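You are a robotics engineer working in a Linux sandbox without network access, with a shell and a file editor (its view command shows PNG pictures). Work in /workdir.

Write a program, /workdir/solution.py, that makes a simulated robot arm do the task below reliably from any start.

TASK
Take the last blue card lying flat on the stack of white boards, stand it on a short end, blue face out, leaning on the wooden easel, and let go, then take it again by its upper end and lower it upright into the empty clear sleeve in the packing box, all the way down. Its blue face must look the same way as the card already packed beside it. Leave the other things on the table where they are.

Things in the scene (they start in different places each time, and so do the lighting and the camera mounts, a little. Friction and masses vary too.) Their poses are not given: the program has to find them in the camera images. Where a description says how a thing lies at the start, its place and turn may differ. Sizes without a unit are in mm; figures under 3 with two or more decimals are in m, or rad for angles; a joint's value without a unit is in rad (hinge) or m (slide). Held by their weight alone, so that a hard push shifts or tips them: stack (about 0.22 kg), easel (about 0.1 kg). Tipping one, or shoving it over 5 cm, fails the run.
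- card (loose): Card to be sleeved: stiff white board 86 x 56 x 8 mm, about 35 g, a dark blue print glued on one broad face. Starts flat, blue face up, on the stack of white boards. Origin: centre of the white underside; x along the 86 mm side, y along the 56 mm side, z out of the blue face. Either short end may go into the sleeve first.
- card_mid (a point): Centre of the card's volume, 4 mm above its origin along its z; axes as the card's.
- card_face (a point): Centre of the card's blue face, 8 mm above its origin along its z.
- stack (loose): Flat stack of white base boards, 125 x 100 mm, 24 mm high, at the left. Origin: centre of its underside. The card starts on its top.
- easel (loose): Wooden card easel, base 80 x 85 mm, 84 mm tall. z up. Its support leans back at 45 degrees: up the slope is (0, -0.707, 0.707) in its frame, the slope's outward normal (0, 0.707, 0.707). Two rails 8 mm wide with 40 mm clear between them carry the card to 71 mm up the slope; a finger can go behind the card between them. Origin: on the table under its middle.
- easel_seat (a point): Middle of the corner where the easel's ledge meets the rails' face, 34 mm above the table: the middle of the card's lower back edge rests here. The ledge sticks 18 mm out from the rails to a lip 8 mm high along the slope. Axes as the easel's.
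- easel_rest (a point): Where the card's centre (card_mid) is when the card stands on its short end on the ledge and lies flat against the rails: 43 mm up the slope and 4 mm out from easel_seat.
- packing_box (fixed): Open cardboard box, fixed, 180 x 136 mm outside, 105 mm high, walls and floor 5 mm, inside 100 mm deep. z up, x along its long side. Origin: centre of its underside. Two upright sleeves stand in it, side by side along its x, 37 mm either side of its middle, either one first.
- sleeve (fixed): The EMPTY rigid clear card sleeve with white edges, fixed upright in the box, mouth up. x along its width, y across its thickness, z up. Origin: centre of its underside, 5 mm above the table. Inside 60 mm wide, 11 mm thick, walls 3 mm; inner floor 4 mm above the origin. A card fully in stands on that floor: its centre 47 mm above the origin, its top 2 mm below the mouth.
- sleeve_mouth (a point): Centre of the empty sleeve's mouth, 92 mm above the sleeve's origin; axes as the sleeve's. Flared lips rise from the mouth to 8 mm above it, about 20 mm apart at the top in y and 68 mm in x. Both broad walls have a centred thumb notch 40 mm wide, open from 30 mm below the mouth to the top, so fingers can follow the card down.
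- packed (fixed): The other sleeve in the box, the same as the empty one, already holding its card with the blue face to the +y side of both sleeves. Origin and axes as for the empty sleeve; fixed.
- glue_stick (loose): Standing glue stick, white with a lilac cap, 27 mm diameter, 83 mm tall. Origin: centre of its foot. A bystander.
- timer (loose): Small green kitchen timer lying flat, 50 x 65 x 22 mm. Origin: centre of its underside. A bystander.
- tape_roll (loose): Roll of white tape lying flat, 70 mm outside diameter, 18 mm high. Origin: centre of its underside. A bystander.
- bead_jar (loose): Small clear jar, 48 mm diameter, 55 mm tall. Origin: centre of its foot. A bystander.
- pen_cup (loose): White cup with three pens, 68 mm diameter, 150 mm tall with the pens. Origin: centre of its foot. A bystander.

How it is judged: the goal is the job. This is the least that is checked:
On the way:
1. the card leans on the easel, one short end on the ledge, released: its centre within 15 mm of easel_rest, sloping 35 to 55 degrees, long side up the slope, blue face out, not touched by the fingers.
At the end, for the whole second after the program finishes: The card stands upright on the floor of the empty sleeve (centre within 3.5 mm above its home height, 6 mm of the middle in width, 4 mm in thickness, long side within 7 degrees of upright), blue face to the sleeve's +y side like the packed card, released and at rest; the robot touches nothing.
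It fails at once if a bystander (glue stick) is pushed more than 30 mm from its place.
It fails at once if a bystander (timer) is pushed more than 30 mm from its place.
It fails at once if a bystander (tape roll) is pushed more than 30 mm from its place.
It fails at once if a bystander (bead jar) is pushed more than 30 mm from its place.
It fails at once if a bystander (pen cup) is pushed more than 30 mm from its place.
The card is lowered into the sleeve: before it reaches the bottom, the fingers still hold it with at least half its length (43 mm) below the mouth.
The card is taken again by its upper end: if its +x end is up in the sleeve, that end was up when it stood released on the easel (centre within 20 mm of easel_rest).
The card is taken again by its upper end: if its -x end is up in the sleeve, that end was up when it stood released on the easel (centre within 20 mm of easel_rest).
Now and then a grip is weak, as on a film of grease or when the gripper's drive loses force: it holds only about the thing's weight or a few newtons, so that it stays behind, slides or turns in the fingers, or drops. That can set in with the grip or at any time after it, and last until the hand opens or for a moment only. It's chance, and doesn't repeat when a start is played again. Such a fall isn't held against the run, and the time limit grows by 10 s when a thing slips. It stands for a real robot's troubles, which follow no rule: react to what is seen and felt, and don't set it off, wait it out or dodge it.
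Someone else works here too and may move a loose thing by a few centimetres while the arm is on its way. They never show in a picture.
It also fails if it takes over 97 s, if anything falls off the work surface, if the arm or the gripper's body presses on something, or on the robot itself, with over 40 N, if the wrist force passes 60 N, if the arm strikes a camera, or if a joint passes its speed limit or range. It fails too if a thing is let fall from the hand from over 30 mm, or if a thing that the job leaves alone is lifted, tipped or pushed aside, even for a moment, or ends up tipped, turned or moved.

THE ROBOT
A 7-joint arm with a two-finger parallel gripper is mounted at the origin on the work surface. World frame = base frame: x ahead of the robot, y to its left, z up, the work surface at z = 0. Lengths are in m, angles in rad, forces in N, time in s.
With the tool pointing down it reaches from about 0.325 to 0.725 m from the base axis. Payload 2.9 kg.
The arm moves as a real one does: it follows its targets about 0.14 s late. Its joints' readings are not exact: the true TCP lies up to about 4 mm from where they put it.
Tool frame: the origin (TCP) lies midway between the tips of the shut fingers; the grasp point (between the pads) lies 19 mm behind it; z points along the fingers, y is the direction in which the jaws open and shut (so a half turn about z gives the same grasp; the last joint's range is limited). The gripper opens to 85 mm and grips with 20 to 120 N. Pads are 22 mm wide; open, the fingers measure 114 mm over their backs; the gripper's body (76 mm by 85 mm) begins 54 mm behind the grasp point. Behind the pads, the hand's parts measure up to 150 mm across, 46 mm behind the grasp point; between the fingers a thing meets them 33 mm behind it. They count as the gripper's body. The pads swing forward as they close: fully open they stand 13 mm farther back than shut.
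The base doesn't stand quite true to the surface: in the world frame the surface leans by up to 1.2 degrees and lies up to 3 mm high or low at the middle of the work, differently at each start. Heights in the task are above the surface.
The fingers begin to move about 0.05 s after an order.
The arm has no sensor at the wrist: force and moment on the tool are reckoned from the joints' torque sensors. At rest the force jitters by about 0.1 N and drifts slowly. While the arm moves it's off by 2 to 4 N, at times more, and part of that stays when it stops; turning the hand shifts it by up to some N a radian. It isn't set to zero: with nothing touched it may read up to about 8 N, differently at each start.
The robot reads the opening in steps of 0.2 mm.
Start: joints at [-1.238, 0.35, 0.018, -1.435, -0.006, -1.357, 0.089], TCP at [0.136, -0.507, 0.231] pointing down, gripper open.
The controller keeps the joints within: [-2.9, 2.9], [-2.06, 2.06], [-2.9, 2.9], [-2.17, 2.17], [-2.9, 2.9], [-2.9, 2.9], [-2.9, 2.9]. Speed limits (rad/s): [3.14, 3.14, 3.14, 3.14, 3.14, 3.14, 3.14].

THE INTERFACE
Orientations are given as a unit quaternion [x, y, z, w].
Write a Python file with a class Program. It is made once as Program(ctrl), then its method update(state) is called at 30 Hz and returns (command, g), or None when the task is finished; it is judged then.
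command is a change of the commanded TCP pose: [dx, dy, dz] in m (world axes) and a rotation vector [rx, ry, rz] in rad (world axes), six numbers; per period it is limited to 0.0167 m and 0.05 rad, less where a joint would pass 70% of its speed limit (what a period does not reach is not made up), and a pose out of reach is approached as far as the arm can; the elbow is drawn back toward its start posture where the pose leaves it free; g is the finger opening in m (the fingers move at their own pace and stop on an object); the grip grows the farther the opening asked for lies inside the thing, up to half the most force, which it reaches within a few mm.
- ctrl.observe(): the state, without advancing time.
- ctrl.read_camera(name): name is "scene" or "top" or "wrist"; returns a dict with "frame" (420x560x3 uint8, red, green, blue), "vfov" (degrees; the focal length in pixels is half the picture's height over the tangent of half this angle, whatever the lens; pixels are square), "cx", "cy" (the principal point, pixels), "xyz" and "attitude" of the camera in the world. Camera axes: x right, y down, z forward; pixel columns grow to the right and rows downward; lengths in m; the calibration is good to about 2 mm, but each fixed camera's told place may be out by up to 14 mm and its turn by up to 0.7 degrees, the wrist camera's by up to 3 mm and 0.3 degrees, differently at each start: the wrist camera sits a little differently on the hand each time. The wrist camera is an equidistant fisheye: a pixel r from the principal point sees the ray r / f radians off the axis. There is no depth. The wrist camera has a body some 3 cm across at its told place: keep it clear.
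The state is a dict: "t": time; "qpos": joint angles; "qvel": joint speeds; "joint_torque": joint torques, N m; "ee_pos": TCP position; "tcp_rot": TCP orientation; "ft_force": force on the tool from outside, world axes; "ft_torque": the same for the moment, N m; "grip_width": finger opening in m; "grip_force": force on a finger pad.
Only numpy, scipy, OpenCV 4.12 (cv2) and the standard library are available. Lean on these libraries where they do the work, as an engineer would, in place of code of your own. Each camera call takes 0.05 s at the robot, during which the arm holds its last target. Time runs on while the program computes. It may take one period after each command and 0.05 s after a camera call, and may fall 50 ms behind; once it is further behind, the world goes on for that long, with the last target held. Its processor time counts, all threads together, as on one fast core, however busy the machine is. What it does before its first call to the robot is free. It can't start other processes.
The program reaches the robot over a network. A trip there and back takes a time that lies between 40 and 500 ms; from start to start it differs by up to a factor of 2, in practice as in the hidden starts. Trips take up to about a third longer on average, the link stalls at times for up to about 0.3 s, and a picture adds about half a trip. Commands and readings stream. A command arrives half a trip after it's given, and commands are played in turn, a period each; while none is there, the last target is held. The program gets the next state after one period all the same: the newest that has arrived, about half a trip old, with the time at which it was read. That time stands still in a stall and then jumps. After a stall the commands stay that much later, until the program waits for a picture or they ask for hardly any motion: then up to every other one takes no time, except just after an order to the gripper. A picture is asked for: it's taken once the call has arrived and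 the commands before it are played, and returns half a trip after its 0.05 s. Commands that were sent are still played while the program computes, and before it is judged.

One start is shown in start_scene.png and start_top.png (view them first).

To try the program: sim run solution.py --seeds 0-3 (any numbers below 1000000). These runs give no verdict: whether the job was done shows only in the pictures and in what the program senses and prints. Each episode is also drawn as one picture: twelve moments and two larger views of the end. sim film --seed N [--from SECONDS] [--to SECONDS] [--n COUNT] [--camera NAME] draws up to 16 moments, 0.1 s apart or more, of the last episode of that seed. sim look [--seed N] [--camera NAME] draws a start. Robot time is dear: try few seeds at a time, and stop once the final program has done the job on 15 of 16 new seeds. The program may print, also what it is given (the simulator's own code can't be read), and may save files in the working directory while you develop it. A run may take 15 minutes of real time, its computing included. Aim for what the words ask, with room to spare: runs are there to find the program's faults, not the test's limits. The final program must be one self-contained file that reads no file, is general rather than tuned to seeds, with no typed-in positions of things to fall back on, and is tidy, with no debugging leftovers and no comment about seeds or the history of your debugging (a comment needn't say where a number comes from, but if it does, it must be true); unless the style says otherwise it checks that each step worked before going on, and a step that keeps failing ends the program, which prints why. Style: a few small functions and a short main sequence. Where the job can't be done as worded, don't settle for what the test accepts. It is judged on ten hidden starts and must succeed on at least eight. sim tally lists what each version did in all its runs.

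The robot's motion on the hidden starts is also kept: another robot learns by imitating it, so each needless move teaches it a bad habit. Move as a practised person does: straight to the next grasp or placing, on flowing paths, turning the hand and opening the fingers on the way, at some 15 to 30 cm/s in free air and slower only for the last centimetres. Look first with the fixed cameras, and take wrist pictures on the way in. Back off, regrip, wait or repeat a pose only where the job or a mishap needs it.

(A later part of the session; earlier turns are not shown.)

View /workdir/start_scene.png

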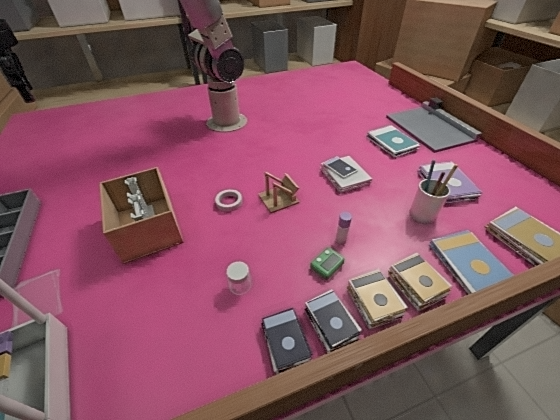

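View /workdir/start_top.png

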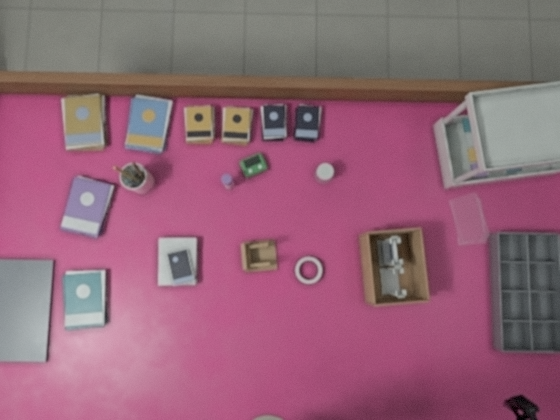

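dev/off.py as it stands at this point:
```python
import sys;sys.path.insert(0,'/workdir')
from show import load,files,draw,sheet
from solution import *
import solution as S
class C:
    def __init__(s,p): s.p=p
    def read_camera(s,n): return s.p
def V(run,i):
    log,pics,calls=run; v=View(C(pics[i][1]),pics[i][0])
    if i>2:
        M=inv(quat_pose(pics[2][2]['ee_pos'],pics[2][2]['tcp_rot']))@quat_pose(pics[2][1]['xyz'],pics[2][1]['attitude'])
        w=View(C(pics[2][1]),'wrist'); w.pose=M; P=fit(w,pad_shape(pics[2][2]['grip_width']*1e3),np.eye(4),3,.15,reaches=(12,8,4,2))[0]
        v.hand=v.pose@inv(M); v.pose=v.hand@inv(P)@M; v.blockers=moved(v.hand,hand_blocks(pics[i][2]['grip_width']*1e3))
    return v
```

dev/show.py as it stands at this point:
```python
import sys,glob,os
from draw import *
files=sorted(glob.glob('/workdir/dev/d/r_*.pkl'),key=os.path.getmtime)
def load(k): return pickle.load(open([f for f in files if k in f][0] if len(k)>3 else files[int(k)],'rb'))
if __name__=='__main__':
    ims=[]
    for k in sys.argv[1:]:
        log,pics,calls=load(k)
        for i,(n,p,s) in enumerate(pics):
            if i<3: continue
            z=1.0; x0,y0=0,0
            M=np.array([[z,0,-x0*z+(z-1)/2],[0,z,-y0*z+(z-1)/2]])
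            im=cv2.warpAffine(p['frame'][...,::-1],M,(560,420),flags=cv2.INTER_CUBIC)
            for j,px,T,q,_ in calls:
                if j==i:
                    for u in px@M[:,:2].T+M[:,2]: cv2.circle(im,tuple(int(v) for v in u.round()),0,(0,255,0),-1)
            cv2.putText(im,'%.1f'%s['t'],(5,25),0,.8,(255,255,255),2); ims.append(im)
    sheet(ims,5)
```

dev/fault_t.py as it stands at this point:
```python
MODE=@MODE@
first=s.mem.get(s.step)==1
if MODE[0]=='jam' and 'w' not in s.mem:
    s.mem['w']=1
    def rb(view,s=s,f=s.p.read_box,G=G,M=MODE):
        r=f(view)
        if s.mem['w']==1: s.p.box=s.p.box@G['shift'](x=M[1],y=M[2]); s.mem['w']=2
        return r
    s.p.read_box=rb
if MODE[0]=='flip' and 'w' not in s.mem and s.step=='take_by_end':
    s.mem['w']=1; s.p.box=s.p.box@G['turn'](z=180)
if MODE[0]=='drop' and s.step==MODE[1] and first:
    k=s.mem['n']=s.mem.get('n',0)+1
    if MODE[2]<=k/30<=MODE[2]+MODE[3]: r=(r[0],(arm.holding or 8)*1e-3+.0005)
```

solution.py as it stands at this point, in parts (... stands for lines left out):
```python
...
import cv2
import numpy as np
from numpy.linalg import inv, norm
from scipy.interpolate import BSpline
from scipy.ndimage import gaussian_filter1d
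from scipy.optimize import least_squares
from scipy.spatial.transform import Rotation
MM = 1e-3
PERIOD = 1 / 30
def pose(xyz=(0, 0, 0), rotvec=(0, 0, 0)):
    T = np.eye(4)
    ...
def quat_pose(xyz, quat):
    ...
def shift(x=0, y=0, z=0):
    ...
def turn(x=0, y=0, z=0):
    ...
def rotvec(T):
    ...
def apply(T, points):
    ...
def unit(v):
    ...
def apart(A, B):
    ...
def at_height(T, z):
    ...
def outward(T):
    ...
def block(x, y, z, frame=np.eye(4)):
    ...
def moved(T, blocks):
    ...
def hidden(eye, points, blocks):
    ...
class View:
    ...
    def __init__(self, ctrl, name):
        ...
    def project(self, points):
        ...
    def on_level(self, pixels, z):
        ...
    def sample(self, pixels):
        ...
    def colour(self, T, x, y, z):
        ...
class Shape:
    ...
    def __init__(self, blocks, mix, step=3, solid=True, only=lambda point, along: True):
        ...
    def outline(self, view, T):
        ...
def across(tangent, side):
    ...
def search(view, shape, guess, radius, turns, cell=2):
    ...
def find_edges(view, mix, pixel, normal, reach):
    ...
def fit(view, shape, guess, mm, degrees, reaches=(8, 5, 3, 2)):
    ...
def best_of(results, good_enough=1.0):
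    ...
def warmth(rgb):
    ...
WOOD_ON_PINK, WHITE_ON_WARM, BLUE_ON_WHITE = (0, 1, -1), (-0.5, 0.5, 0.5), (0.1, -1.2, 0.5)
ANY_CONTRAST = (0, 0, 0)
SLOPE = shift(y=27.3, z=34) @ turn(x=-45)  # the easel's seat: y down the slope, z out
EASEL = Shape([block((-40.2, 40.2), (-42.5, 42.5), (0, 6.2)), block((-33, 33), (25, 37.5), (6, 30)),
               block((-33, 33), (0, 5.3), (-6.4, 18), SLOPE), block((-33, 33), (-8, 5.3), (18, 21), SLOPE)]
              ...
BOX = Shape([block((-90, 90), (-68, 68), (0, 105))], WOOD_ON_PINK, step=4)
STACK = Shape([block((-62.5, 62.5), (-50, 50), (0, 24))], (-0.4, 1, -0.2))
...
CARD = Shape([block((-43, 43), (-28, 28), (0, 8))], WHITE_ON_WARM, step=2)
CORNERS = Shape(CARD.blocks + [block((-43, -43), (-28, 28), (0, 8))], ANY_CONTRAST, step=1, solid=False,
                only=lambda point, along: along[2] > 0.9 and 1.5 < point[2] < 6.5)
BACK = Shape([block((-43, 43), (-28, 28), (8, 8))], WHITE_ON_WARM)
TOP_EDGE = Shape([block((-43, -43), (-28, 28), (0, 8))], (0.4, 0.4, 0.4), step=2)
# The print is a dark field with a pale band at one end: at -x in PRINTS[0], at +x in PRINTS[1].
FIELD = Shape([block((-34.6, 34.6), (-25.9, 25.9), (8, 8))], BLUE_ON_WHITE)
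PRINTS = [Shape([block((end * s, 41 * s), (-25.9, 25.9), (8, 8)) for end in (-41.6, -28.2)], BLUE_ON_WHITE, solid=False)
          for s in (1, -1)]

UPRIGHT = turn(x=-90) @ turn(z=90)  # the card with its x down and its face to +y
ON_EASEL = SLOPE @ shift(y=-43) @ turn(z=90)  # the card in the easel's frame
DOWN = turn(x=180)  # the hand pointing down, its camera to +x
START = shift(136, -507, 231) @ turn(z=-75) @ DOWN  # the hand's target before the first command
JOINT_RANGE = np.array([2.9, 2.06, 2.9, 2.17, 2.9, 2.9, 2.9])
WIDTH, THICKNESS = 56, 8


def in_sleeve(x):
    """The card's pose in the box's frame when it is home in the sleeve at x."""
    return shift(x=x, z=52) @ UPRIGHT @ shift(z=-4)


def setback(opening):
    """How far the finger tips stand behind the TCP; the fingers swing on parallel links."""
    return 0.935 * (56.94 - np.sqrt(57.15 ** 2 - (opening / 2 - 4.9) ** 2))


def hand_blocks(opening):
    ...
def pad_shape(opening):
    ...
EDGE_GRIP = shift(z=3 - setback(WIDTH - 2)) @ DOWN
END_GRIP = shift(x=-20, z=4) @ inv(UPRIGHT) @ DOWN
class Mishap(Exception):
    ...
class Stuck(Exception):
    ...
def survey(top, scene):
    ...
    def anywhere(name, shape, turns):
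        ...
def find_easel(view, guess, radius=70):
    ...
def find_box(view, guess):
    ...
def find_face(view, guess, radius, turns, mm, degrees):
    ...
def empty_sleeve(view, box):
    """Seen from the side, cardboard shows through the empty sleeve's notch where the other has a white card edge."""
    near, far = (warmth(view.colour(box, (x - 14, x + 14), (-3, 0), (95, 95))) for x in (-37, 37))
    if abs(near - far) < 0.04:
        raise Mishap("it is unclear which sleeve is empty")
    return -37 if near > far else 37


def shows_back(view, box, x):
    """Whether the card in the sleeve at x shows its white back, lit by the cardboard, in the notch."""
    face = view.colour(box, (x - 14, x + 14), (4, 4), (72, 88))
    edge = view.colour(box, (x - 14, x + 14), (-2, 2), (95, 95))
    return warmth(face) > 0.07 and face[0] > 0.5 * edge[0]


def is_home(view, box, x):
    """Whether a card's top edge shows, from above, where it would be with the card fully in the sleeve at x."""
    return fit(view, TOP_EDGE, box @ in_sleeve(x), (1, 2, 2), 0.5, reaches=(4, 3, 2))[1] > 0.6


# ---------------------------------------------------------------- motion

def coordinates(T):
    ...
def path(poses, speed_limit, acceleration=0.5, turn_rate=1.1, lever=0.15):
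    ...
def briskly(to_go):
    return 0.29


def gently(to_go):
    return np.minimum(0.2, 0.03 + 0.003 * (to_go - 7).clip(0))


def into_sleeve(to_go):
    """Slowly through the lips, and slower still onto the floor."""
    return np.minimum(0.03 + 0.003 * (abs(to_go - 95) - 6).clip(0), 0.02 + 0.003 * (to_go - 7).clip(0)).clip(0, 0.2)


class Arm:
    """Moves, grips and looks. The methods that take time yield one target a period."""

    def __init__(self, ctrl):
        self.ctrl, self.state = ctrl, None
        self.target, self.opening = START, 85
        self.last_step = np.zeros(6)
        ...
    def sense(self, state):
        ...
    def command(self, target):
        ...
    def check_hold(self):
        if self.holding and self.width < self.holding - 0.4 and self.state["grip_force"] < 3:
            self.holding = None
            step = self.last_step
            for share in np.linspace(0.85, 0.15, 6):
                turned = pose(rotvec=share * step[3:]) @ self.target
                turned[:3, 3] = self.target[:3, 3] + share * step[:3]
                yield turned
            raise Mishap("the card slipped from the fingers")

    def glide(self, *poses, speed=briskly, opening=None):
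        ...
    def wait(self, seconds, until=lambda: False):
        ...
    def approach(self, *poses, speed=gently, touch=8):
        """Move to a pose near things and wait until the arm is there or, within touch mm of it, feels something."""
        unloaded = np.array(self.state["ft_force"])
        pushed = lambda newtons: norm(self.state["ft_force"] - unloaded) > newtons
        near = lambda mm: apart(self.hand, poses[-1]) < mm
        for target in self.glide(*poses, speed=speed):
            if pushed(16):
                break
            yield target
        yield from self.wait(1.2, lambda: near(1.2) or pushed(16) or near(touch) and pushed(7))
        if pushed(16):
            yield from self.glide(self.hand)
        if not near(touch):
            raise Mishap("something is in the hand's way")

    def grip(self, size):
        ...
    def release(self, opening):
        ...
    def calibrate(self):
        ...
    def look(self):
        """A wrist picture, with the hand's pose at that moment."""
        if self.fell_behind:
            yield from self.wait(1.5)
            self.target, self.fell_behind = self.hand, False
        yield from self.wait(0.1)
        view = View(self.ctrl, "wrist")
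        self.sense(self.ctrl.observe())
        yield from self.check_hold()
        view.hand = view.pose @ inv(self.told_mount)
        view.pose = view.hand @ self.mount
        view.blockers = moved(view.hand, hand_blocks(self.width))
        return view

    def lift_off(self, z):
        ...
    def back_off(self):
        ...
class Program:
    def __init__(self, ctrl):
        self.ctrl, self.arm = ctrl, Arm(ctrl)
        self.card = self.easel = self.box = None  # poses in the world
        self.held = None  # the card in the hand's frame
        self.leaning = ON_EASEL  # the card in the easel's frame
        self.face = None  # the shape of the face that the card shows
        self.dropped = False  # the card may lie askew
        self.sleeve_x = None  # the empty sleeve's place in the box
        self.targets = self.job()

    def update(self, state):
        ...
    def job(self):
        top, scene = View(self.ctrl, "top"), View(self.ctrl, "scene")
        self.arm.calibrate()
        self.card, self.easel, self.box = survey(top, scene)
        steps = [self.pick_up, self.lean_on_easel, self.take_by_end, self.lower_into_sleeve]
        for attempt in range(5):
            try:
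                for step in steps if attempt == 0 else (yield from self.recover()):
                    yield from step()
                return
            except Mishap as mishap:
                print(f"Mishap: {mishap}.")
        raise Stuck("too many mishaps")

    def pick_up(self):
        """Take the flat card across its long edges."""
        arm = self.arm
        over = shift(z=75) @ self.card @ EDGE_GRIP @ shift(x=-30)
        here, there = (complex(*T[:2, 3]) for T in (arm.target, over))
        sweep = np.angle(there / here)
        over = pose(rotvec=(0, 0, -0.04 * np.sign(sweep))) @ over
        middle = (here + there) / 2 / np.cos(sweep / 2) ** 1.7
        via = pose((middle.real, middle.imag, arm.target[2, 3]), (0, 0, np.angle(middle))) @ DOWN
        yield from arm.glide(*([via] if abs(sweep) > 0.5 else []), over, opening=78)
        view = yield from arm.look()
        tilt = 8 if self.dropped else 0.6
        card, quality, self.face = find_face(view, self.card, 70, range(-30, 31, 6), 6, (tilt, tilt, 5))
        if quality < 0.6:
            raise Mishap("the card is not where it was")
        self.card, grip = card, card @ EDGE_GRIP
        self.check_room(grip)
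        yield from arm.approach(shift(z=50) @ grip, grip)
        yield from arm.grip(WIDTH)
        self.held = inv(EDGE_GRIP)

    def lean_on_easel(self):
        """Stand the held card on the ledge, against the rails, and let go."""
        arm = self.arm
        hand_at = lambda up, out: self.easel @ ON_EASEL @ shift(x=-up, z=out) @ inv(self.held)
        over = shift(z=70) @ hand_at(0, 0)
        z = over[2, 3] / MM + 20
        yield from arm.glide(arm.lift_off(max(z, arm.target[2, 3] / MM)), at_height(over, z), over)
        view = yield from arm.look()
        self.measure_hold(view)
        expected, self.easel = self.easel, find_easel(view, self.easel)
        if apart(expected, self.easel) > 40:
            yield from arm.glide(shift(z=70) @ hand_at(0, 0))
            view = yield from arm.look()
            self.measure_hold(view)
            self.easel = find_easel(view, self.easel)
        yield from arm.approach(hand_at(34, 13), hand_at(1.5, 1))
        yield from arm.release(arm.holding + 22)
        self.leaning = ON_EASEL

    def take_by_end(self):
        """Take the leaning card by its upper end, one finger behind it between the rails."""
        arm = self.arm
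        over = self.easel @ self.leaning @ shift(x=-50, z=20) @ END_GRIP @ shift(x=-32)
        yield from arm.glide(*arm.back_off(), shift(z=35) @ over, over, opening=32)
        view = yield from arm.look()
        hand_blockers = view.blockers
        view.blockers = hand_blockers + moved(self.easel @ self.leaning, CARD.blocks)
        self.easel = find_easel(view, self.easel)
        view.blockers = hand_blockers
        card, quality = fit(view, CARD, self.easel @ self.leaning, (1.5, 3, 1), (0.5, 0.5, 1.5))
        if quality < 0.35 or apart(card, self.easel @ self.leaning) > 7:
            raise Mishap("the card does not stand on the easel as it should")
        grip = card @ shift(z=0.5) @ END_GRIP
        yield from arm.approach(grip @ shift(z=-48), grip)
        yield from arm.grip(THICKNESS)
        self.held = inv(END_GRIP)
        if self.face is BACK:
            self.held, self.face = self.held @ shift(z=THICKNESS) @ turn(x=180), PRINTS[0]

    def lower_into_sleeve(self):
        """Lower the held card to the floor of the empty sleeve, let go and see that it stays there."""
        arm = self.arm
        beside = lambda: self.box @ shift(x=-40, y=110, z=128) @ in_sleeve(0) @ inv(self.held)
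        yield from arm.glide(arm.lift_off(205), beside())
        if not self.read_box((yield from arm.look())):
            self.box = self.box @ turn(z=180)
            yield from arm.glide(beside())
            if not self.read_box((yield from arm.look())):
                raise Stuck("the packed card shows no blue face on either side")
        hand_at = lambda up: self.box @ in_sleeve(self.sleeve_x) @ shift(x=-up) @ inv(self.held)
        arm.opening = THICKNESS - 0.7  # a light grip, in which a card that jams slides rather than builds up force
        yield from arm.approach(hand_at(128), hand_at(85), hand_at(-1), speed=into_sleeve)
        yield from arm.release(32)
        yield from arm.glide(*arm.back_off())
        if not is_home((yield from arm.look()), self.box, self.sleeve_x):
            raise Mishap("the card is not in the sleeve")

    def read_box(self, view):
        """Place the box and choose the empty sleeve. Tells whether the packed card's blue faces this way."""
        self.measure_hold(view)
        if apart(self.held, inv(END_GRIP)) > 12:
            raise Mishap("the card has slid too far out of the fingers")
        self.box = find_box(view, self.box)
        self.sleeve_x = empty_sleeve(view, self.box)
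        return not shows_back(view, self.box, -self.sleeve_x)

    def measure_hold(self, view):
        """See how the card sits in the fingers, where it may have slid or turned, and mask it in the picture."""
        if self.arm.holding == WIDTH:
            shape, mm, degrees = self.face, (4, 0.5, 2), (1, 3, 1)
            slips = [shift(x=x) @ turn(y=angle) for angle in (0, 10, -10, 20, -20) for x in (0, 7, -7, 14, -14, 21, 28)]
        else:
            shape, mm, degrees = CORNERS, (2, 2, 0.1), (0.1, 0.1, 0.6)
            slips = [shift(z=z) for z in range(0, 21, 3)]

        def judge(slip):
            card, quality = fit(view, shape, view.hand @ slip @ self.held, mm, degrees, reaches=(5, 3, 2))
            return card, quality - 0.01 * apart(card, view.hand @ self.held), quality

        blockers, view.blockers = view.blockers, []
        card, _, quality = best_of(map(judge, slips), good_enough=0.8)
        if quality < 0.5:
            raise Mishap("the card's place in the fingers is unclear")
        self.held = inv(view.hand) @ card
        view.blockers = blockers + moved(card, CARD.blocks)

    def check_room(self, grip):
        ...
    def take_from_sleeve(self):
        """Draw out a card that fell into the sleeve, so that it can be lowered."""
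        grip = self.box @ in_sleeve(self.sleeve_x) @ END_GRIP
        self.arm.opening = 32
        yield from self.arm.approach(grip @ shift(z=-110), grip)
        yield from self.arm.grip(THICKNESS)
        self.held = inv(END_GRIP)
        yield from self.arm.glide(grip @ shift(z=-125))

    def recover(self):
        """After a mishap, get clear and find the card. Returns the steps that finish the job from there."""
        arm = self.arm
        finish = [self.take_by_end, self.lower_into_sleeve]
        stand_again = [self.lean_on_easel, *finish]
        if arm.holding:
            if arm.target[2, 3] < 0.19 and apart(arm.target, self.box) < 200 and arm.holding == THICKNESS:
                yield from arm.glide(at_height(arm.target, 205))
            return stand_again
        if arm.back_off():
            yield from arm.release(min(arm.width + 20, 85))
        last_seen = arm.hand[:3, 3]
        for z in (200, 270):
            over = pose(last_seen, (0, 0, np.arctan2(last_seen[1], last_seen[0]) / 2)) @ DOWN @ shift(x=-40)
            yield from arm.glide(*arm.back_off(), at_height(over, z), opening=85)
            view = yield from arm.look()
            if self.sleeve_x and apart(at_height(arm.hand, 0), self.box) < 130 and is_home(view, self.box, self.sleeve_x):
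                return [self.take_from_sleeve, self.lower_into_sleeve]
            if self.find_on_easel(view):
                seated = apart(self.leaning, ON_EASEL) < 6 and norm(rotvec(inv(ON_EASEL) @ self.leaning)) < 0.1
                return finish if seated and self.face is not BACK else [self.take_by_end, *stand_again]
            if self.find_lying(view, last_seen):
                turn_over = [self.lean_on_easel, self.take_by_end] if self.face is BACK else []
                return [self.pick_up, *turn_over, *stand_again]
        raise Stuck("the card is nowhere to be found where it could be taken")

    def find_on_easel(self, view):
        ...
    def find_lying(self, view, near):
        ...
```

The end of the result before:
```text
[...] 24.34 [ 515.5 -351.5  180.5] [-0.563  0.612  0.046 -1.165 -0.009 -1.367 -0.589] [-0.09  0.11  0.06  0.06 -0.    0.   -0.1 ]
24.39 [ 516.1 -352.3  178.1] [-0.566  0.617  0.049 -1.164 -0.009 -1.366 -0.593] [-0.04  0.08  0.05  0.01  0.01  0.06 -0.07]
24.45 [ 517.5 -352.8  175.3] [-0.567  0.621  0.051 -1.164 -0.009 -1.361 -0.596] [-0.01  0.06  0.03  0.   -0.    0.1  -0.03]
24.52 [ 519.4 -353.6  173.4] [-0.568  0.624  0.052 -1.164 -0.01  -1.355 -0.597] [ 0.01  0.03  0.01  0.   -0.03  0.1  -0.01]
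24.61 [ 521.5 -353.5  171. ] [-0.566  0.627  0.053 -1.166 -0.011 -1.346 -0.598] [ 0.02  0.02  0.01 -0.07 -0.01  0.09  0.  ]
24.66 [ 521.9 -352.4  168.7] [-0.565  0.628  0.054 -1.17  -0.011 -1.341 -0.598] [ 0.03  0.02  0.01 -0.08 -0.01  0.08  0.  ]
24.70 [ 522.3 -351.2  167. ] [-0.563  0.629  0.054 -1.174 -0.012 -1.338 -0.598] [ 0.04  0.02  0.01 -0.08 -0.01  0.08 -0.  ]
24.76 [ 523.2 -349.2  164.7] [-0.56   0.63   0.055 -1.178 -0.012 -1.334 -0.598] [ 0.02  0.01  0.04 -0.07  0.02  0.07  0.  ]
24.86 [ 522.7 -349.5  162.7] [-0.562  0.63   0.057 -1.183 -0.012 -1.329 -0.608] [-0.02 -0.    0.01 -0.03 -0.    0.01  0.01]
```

```bash
cd /workdir/dev; cat > t4.py <<'E'
from off import *
import pickle
np.set_printoptions(precision=1,suppress=True,linewidth=250)
def face(v,b,x):
    e=v.colour(b,(x-14,x+14),(-2,2),(95,95)); f=v.colour(b,(x-14,x+14),(4,4),(70,78)); w=v.colour(b,(x-14,x+14),(8.5,8.5),(35,55)); w2=v.colour(b,(-x-14,-x+14),(8.5,8.5),(35,55))
    return 'f',f,'e',e,'w',w,'ratio %.2f warm %.3f wall %.2f'%(f[1]/e[1],warmth(f),f[1]/w[1])
for k in range(len(files)):
    run=load(str(k)); log,pics,calls=run
    i=7 if '0.4933' in files[k] else 6; v=V(run,i); b=find_box(v,[c for c in calls if c[0]==i][-1][2]); x=-empty_sleeve(v,b)
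    print(files[k][-18:-4],*face(v,b,x))
log,pics=pickle.load(open('d/ex0.pkl','rb'))
for i in (3,4):
    v=View(C(pics[i][1]),'wrist'); b=find_box(v,shift(567,-243,0))@turn(z=180); print('back',*face(v,b,37))
for k in range(len(files)):
    run=load(str(k)); log,pics,calls=run
    i=6 if '0.4933' in files[k] else 5; v=V(run,i); bl=v.blockers; e=[c for c in calls if c[0]==i][0][2]; v.blockers=bl+moved(e@ON_EASEL,CARD.blocks); e=find_easel(v,e); v.blockers=bl
    out=[]
    for sh,mix in ((CARD,WHITE_ON_WARM),(TOP_EDGE,(.4,.4,.4)),(TOP_EDGE,(-.3,.6,.5)),(TOP_EDGE,(0,0,0))):
        sh.mix=np.float32(mix); T,q=fit(v,sh,e@ON_EASEL,(1,3,1),(.5,.5,.5)); out+=['%.2f'%q,(inv(e@ON_EASEL)@T)[:3,3]*1e3]
    lag=[]
    for j in range(3,len(pics)):
        l=[l for l in log if l['npic']==j][-1]; h=V(run,j).hand; lag.append(apart(h,l['target']))
    print(*out,'lag',np.array(lag))
E
python3 t4.py
```

```text
_0.4593_0.0101 f [71.7 64.4 64.8] e [171.2 165.5 160.8] w [110.  107.8 105.9] ratio 0.39 warm 0.034 wall 0.60
0.4455_-0.0013 f [86.7 85.6 92.9] e [213.  208.5 204.9] w [118.9 116.9 117.2] ratio 0.41 warm -0.023 wall 0.73
0.4575_-0.0004 f [66.1 59.8 57.3] e [221.7 217.2 215.1] w [97.6 97.1 94.9] ratio 0.28 warm 0.048 wall 0.62
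_0.4527_0.0041 f [59.1 52.9 53.8] e [160.  155.2 148.4] w [122.6 117.8 114.5] ratio 0.34 warm 0.032 wall 0.45
_0.4624_0.0223 f [70.4 60.7 57.8] e [206.8 203.  199.5] w [94.6 90.7 88.5] ratio 0.30 warm 0.066 wall 0.67
0.4513_-0.0049 f [90.2 81.1 76.4] e [228.7 222.4 219.1] w [101.1  98.5  96.5] ratio 0.36 warm 0.055 wall 0.82
0.4933_-0.0007 f [57.8 50.8 48.4] e [158.6 151.8 146.7] w [109.  107.8 106. ] ratio 0.33 warm 0.060 wall 0.47
0.4512_-0.0096 f [67.8 59.9 59.1] e [224.3 221.4 219.5] w [99.8 97.5 96.7] ratio 0.27 warm 0.046 wall 0.61
_0.4718_0.0019 f [41.8 37.1 37.6] e [153.7 151.9 148.1] w [102.3 101.3 103.4] ratio 0.24 warm 0.036 wall 0.37
0.4460_-0.0157 f [71.2 60.1 54.6] e [208.9 198.6 196.3] w [99.9 99.1 97.6] ratio 0.30 warm 0.089 wall 0.61
0.4668_-0.0095 f [51.5 44.9 44.2] e [250.7 246.8 241. ] w [95.8 93.  92.7] ratio 0.18 warm 0.051 wall 0.48
_0.4616_0.0386 f [108.   98.9  91.6] e [204.4 200.  197.7] w [109.9 104.9 100.7] ratio 0.49 warm 0.055 wall 0.94
_0.4975_0.0346 f [66.5 61.9 64.9] e [202.3 196.  184.8] w [112.9 109.4 107.6] ratio 0.32 warm 0.008 wall 0.57
back f [132.2 119.5 109.2] e [196.  191.  186.4] w [116.8 112.5 106.7] ratio 0.63 warm 0.064 wall 1.06
back f [143.  130.9 119.8] e [205.2 200.1 194.9] w [125.6 122.5 116.2] ratio 0.65 warm 0.059 wall 1.07
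0.83 [-0.1 -0.4 -0. ] 0.64 [-0.1  0.6 -0.1] 0.57 [-0.1  0.6 -0.2] 0.66 [-0.1  0.7 -0.2] lag [ 2.1  1.9  0.8 11.3  3.8]
0.83 [-0.1 -1.8  0.1] 0.73 [-0.1 -0.3 -0.1] 0.69 [-0.  -0.4 -0.1] 0.48 [ 0.   1.4 -0.2] lag [2.1 1.9 5.6 3.3 1.8]
0.62 [ 0.2  0.3 -0.2] 1.00 [ 0.  -0.3 -0.1] 1.00 [-0.  -0.3 -0. ] 1.00 [ 0.  -0.3 -0.1] lag [1.3 2.7 4.4 9.7 1.3]
0.69 [-0.1  0.4 -0.3] 0.48 [-0.1 -0.9 -0.6] 0.40 [-0.1 -0.8 -0.6] 0.80 [ 0.   0.4 -1.3] lag [1.6 2.7 5.4 4.  2.4]
0.80 [-0.   0.9 -0.3] 1.00 [-0.2 -0.4 -0.3] 1.00 [-0.2 -0.4 -0.3] 1.00 [-0.2 -0.4 -0.3] lag [2.9 3.1 5.2 3.5 1.7]
0.72 [-0.   1.1 -0.2] 0.98 [-0.1 -0.2 -0.2] 0.98 [-0.2 -0.1 -0.2] 0.98 [-0.2 -0.2 -0.2] lag [2.6 1.7 3.7 1.5 1.5]
0.69 [ 0.1  0.8 -0.2] 0.56 [-0.  -0.7 -0.2] 0.58 [-0.  -0.6 -0.2] 0.50 [ 0.1 -0.4 -0.3] lag [1.4 3.3 0.3 5.1 2.3 2.3]
0.63 [-0.2  3.1 -0.7] 0.98 [-0.3  1.6 -0.5] 0.98 [-0.3  1.6 -0.5] 0.98 [-0.3  1.6 -0.5] lag [1.7 2.8 3.5 3.9 1.4]
0.85 [-0.1  0.2 -0.3] 0.50 [ 0.1 -0.7  1.2] 0.56 [0.  0.4 1.2] 0.62 [-0.   0.7 -1.5] lag [1.7 2.1 4.  3.7 1.3]
0.97 [-0.1  1.1 -0.3] 0.91 [-0.2  0.8 -0.4] 0.92 [-0.2  0.8 -0.4] 0.84 [-0.   0.8 -0.5] lag [2.  3.  3.  3.  1.5]
0.56 [ 0.1  2.6 -0.4] 1.00 [-0.1  1.3 -0.1] 1.00 [-0.1  1.3 -0.1] 1.00 [-0.1  1.3 -0.1] lag [1.5 3.1 3.4 2.8 3.1 1.5 3.3 1.3]
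0.79 [ 0.3  0.6 -0.2] 0.75 [-0.1  0.2 -0.5] 0.78 [-0.   0.2 -0.4] 0.78 [ 0.   0.3 -0.5] lag [ 2.1  2.   3.3 39.8 35.1 37.4 37.4 37.9]
0.92 [ 0.2  0.6 -0.5] 0.91 [-0.2  0.3 -0.8] 0.86 [-0.3  0.2 -0.8] 0.84 [-0.1  0.3 -0.8] lag [1.6 3.8 3.8 4.5 2.4]
```

```bash
cd /workdir; python3 - <<'E'
s=open('solution.py').read()
def rep(a,b):
    global s
    assert s.count(a)==1,(a,s.count(a)); s=s.replace(a,b)
def between(a,b,new):
    global s
    i=s.index(a); j=s.index(b,i); s=s[:i]+new+s[j:]
between("def shows_back","def is_home",'''def shows_back(view, box, x):
    """Whether the card in the sleeve at x shows its white back: the print is darker in the open notch
    than behind the milky wall, and much darker than the card's edge."""
    notch, wall, edge = (view.colour(box, (x - 14, x + 14), (y, y), z)[1]
                         for y, z in ((4, (70, 78)), (8.5, (35, 55)), (0, (95, 95))))
    return notch > 0.88 * wall and notch > 0.45 * edge


''')
between("def into_sleeve","class Arm",'''def into_sleeve(to_go):
    """Slowly toward the lips, so that the arm has stopped swaying when it gets there, and slowly onto the floor."""
    lips = 0.03 + 0.0012 * (to_go - 100).clip(0) + 0.004 * (90 - to_go).clip(0)
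    return np.minimum(lips, 0.02 + 0.003 * (to_go - 7).clip(0)).clip(0, 0.2)


''')
between("        if self.fell_behind:\n","        view.pose = view.hand @ self.mount",'''        yield from self.wait(0.1)
        view = View(self.ctrl, "wrist")
        view.hand = view.pose @ inv(self.told_mount)
        self.sense(self.ctrl.observe())
        yield from self.check_hold()
        if self.fell_behind or apart(view.hand, self.target) > 20:
            yield from self.wait(1.5)
            self.target, self.fell_behind = self.hand, False
''')
rep('''        if not near(touch):
            raise''','''        if not near(touch):
            self.fell_behind |= not pushed(7)
            raise''')
rep("self.width < self.holding - 0.4 and","self.width < self.holding - 1 and")
between("        over = shift(z=70) @ hand_at(0, 0)\n","        yield from arm.approach(hand_at(34",'''        over = shift(z=110 if self.mishaps else 70) @ hand_at(0, 0)
        z = over[2, 3] / MM + 20
        yield from arm.glide(arm.lift_off(max(z, arm.target[2, 3] / MM)), at_height(over, z), over)
        view = yield from arm.look()
        self.measure_hold(view)
        self.easel = find_easel(view, self.easel)
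''')
rep('''        card, quality = fit(view, CARD, self.easel @ self.leaning, (1.5, 3, 1), (0.5, 0.5, 1.5))
        if quality < 0.35 or apart(card, self.easel @ self.leaning) > 7:
''','''        card, quality = fit(view, CARD, self.easel @ self.leaning, (1, 3, 1), (0.5, 0.5, 1))
        seen = quality > 0.5 or warmth(view.colour(card, (-43, -43), (-22, 22), (2, 6))) < 0.08
        if not seen or apart(card, self.easel @ self.leaning) > 7:
''')
between("    def lower_into_sleeve","    def measure_hold",'''    def lower_into_sleeve(self):
        """Lower the held card to the floor of the empty sleeve, let go and see that it stays there."""
        arm = self.arm
        beside = lambda: (self.box @ shift(y=120, z=160) @ turn(z=self.facing) @ shift(x=-40)
                          @ in_sleeve(0) @ inv(END_GRIP @ self.held @ END_GRIP))
        expected = self.facing
        yield from arm.glide(arm.lift_off(220), beside())
        self.read_box((yield from arm.look()))
        if self.facing != expected:
            yield from arm.glide(beside())
            self.read_box((yield from arm.look()))
        hand_at = lambda up: self.home() @ shift(x=-up) @ inv(self.held)
        yield from arm.approach(hand_at(162), hand_at(104), hand_at(-1), speed=into_sleeve)
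        yield from arm.release(32)
        yield from arm.glide(*arm.back_off())
        if not is_home((yield from arm.look()), self.home()):
            raise Mishap("the card is not down in the sleeve")

    def home(self):
        """The card's pose at the bottom of the empty sleeve."""
        return self.box @ shift(x=self.sleeve_x) @ turn(z=self.facing) @ IN_SLEEVE

    def read_box(self, view):
        """See how the card is held, where the box is, which sleeve is empty and which way the packed card faces."""
        self.measure_hold(view)
        if apart(self.held, inv(END_GRIP)) > 12:
            raise Mishap("the card has slid too far out of the fingers")
        self.box = find_box(view, self.box)
        self.sleeve_x = empty_sleeve(view, self.box)
        self.facing = 180 if shows_back(view, self.box, -self.sleeve_x) else 0

''')
rep('''        beside = lambda: (self.box @ shift(y=120, z=160) @ turn(z=self.facing) @ shift(x=-40)
                          @ in_sleeve(0) @ inv(END_GRIP @ self.held @ END_GRIP))
''','''        beside = lambda: self.box @ shift(y=120, z=160) @ turn(z=self.facing) @ shift(x=-40) @ IN_SLEEVE @ END_GRIP
''')
between("def in_sleeve","def setback","")
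rep("DOWN = turn(x=180)","IN_SLEEVE = shift(z=52) @ UPRIGHT @ shift(z=-4)  # the card fully in, from the table under its sleeve\nDOWN = turn(x=180)")
between("def is_home","# -------",'''def is_home(view, home):
    """Whether a card's top edge shows, from above, where it would be with the card fully in the sleeve."""
    return fit(view, TOP_EDGE, home, (1, 2, 2), 0.5, reaches=(4, 3, 2))[1] > 0.6


''')
rep("grip = self.box @ in_sleeve(self.sleeve_x) @ END_GRIP","grip = self.home() @ END_GRIP")
rep("is_home(view, self.box, self.sleeve_x)","is_home(view, self.home())")
rep('''place in the box
''','''place in the box
        self.facing = 0  # the turn, in degrees, from the box's +y to the way the packed card faces
        self.mishaps = 0
''')
between("        for attempt in range(5)","    def pick_up",'''        while self.mishaps < 5:
            try:
                for step in (yield from self.recover()) if self.mishaps else steps:
                    yield from step()
                return
            except Mishap as mishap:
                print(f"Mishap: {mishap}.")
                self.mishaps += 1
        raise Stuck("too many mishaps")

''')
rep("at_height(arm.target, 205)","at_height(arm.target, 220)")
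open('solution.py','w').write(s)
E
sed -i 's/(arm.holding or 8)\*1e-3+.0005/(arm.holding or 8)*1e-3+.004/' dev/fault_t.py
cat > dev/f.sh <<'E'
cd /workdir; sed "s/@MODE@/$1/" dev/fault_t.py > dev/fault.py; sim run dev/rec.py --seeds $2 | cut -c1-400; rm dev/fault.py
E
sh dev/f.sh "('drop','lower_into_sleeve',0.9,0.3)" 22;  sh dev/f.sh "('drop','lean_on_easel',1.2,0.3)" 23
```

```text
seed 22: ran (64.98 s, 2.16 s of it while the program computed)
  peaks (forces smoothed over 0.04 s; joint_speed as a share of its limit): {'wrist_N': 9.0, 'joint_speed': 0.4}
  printed:
    0.0 pick_ pads q1.00 at [-0.7  1.3  1.6] d[-0.7  1.3  1.6] r[ 0.1  0.  -0.1]
    5.7 pick_ FIELD q1.00 at [527.3 305.1  18.6] d[-0.5  1.2 -5.4] r[-0.1  0.1  4.4] | warm -0.053 | warm 0.004 | PRINT q1.00 at [521.1 303.3  18.6] d[-0.  -0.   0.1] r[-0.2  0.3  0. ]
    11.2 lean_ PRINT q1.00 at [510.3 106.7 137.2] d[1.2 0.1 1.5] r[-0.3  0.3  0.1] | EASEL q0.97 at [510.9 111.5   2.9] d[0.5 1.7 2.9] r[-0.5  0.8  1.5]
    16.7 take_ EASEL q0.96 at [508.6 113.9  -1.6] d[-0.6  2.4 -4.5] r[-0.2 -0.4  0.1] | CARD q0.81 at [507.4 111.8  62.6] d[ 0.1  1.3 -0.2] r[-0.  -0.4 -0.1]
    22.2 ** Mishap: the card slipped from the fingers.
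    23.3 pick_ EASEL q0.97 at [505.6 114.3  -2.5] d[-1.1  0.1 -0.9] r[ 0.1  0.4 -0. ] | FIELD q0.62 at [ 521.3 -329.4   12.6] d[0.3 1.5 2.6] r[-2.5  3.8 -1.2] | warm -0.020 | warm 0.011 | PRINT q0.65 at [ 514.5 -327.    18.5] d[-0.4  3.1  5.5] r[ 1.8  1.1 -0.3] | BACK q1.00 at [573.   39.4   2.1] d[ 1.3  4.2 -7.9] r[ 0.4  1.9 -0.1] | (15 fits)
    25.9 pick_ FIELD q0.41 at [503.1  42.4   2.3] d[-0.2  0.9  0.1] r[ 2.6  0.1 -0.1] | warm 0.128 | warm 0.005 | PRINT q0.33 at [509.4  41.5   2.1] d[0.  0.3 0. ] r[ 1.5  0.  -0.2] | BACK q1.00 at [576.6  40.2  -0.2] d[-0.1  0.9 -2.3] r[-1.3 -1.1 -0.3]
    31.3 lean_ BACK q0.65 at [505.4 113.7 172.8] d[ 0.5 -0.2 -0.4] r[ 0.3  2.9 -0.1] | BACK q0.75 at [505.4 113.1 171.5] d[-6.  -0.3 -1.7] r[0.1 0.  0.1] | BACK q0.60 at [504.1 104.4 179. ] d[-3.5 -0.4 -2.7] r[ 0.3  1.3 -0.2] | BACK q0.74 at [505.4 113.4 171.5] d[ 1.  -0.2 -1.7] r[0.2 9.8 0.1] | BACK q0.78 at [505.5 111.5 172.1] d[-0.3 -0.7 -2.4] r[ 0.3 -5.4  0. ] | EASEL q0.99 at [510.6 111.8   3
    37.6 take_ EASEL q0.96 at [509.6 114.9  -1.1] d[-1.5  2.9 -4.1] r[ 0.1 -0.5  0.6] | CARD q0.63 at [506.1 112.8  63.4] d[-0.3  3.6 -0.2] r[ 0.4 -1.2  1.4]
    44.8 lean_ CORNERS q0.62 at [509.8 114.8 178.7] d[ 0.9 -0.4 -0. ] r[0.  0.  0.3] | CORNERS q0.75 at [512.2 117.6 175.4] d[-0.6 -2.3 -0. ] r[0.  0.  0.4] | CORNERS q0.62 at [510.3 120.1 173.2] d[-0.5 -0.   0. ] r[-0.  -0.   0.1] | EASEL q0.95 at [512.2 114.7  -1.9] d[ 0.7 -0.1 -0.8] r[ 0.3 -0.2 -0.2] | (8 fits)
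    51.7 take_ EASEL q0.97 at [509.2 115.1  -2.4] d[-1.1  0.3 -0.5] r[-0.5 -0.2  0.1] | CARD q0.72 at [504.2 113.9  62.1] d[-0.1  4.8  0.1] r[-0.  -0.7  0.1]
    56.7 lower CORNERS q1.00 at [ 490.5 -198.2  213.3] d[ 0.  -0.3  0. ] r[0.  0.  0.2] | BOX q1.00 at [ 548.5 -305.2   -0.5] d[-1.7 -0.8 -0.5] r[ 0.2  1.2 -1.4] | warm 0.010 | warm 0.193
    63.0 ** The card is in the sleeve.
    63.0 lower TOP_EDGE q0.94 at [ 585.2 -301.8   50.6] d[0.1 1.4 0.7] r[-0.3  0.  -0.1]
    key 0.4529_-0.0023 cpu [0.22, 0.04, 0.06, 0.07, 0.47, 0.07, 0.39, 0.07, 0.11, 0.07, 0.04] dF {'pick_': 7, 'lean_': 12, 'take_': 4, 'lower': 8, 'recov': 3} mingrip 0.0
seed 22 drawn, picture: /workdir/pics/film_17_22.png
1 run
seed 23: ran (16.32 s, 0.7 s of it while the program computed)
  peaks (forces smoothed over 0.04 s; joint_speed as a share of its limit): {'wrist_N': 5.83, 'joint_speed': 0.32}; upsets: ['easel was moved 27 mm at 3.9 s']
  printed:
    0.0 pick_ pads q0.99 at [-0.   1.1 -1.7] d[-0.   1.1 -1.7] r[-0. -0.  0.]
    5.3 pick_ FIELD q1.00 at [489.3 274.8  20.6] d[-0.8  0.6 -3.4] r[-0.2 -0.1 -1.2] | warm -0.049 | warm 0.027 | PRINT q1.00 at [483.1 276.2  20.8] d[-0.  -0.   0.1] r[-0.2  0.1  0. ]
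    10.4 ** Mishap: the card slipped from the fingers.
    12.3 pick_ EASEL q0.99 at [512.7 100.9   3.8] d[-1.2 -1.2  3.8] r[-0.8  0.1  1.3] | FIELD q1.00 at [487.6 186.6   6.2] d[ 2.8  1.7 -3.8] r[ 6.7 -6.4  1.2] | warm -0.045 | warm 0.088 | PRINT q0.88 at [482.1 183.8   5.7] d[0.2 0.4 0.2] r[ 3.8 -1.3 -0.2] | (14 fits)
    14.5 ** Stopping: the card lies too close to the box or the easel to be taken.
    14.5 pick_ FIELD q1.00 at [489.3 187.5  12.5] d[ 3.5 -0.6  6.6] r[ 2.2 -2.1  0.1] | warm -0.048 | warm 0.095 | PRINT q0.99 at [483.8 184.4  11.6] d[0.  0.  0.1] r[ 0.2 -0.  -0. ]
    key 0.4562_0.0173 cpu [0.25, 0.04, 0.37] dF {'pick_': 8, 'lean_': 8, 'recov': 8} mingrip 0.0
seed 23 drawn, picture: /workdir/pics/film_18_23.png
1 run
```

```bash
cd /workdir/dev; python3 show.py 0.4529 0.4562
```

View /workdir/m.png

View /workdir/pics/film_17_22.png

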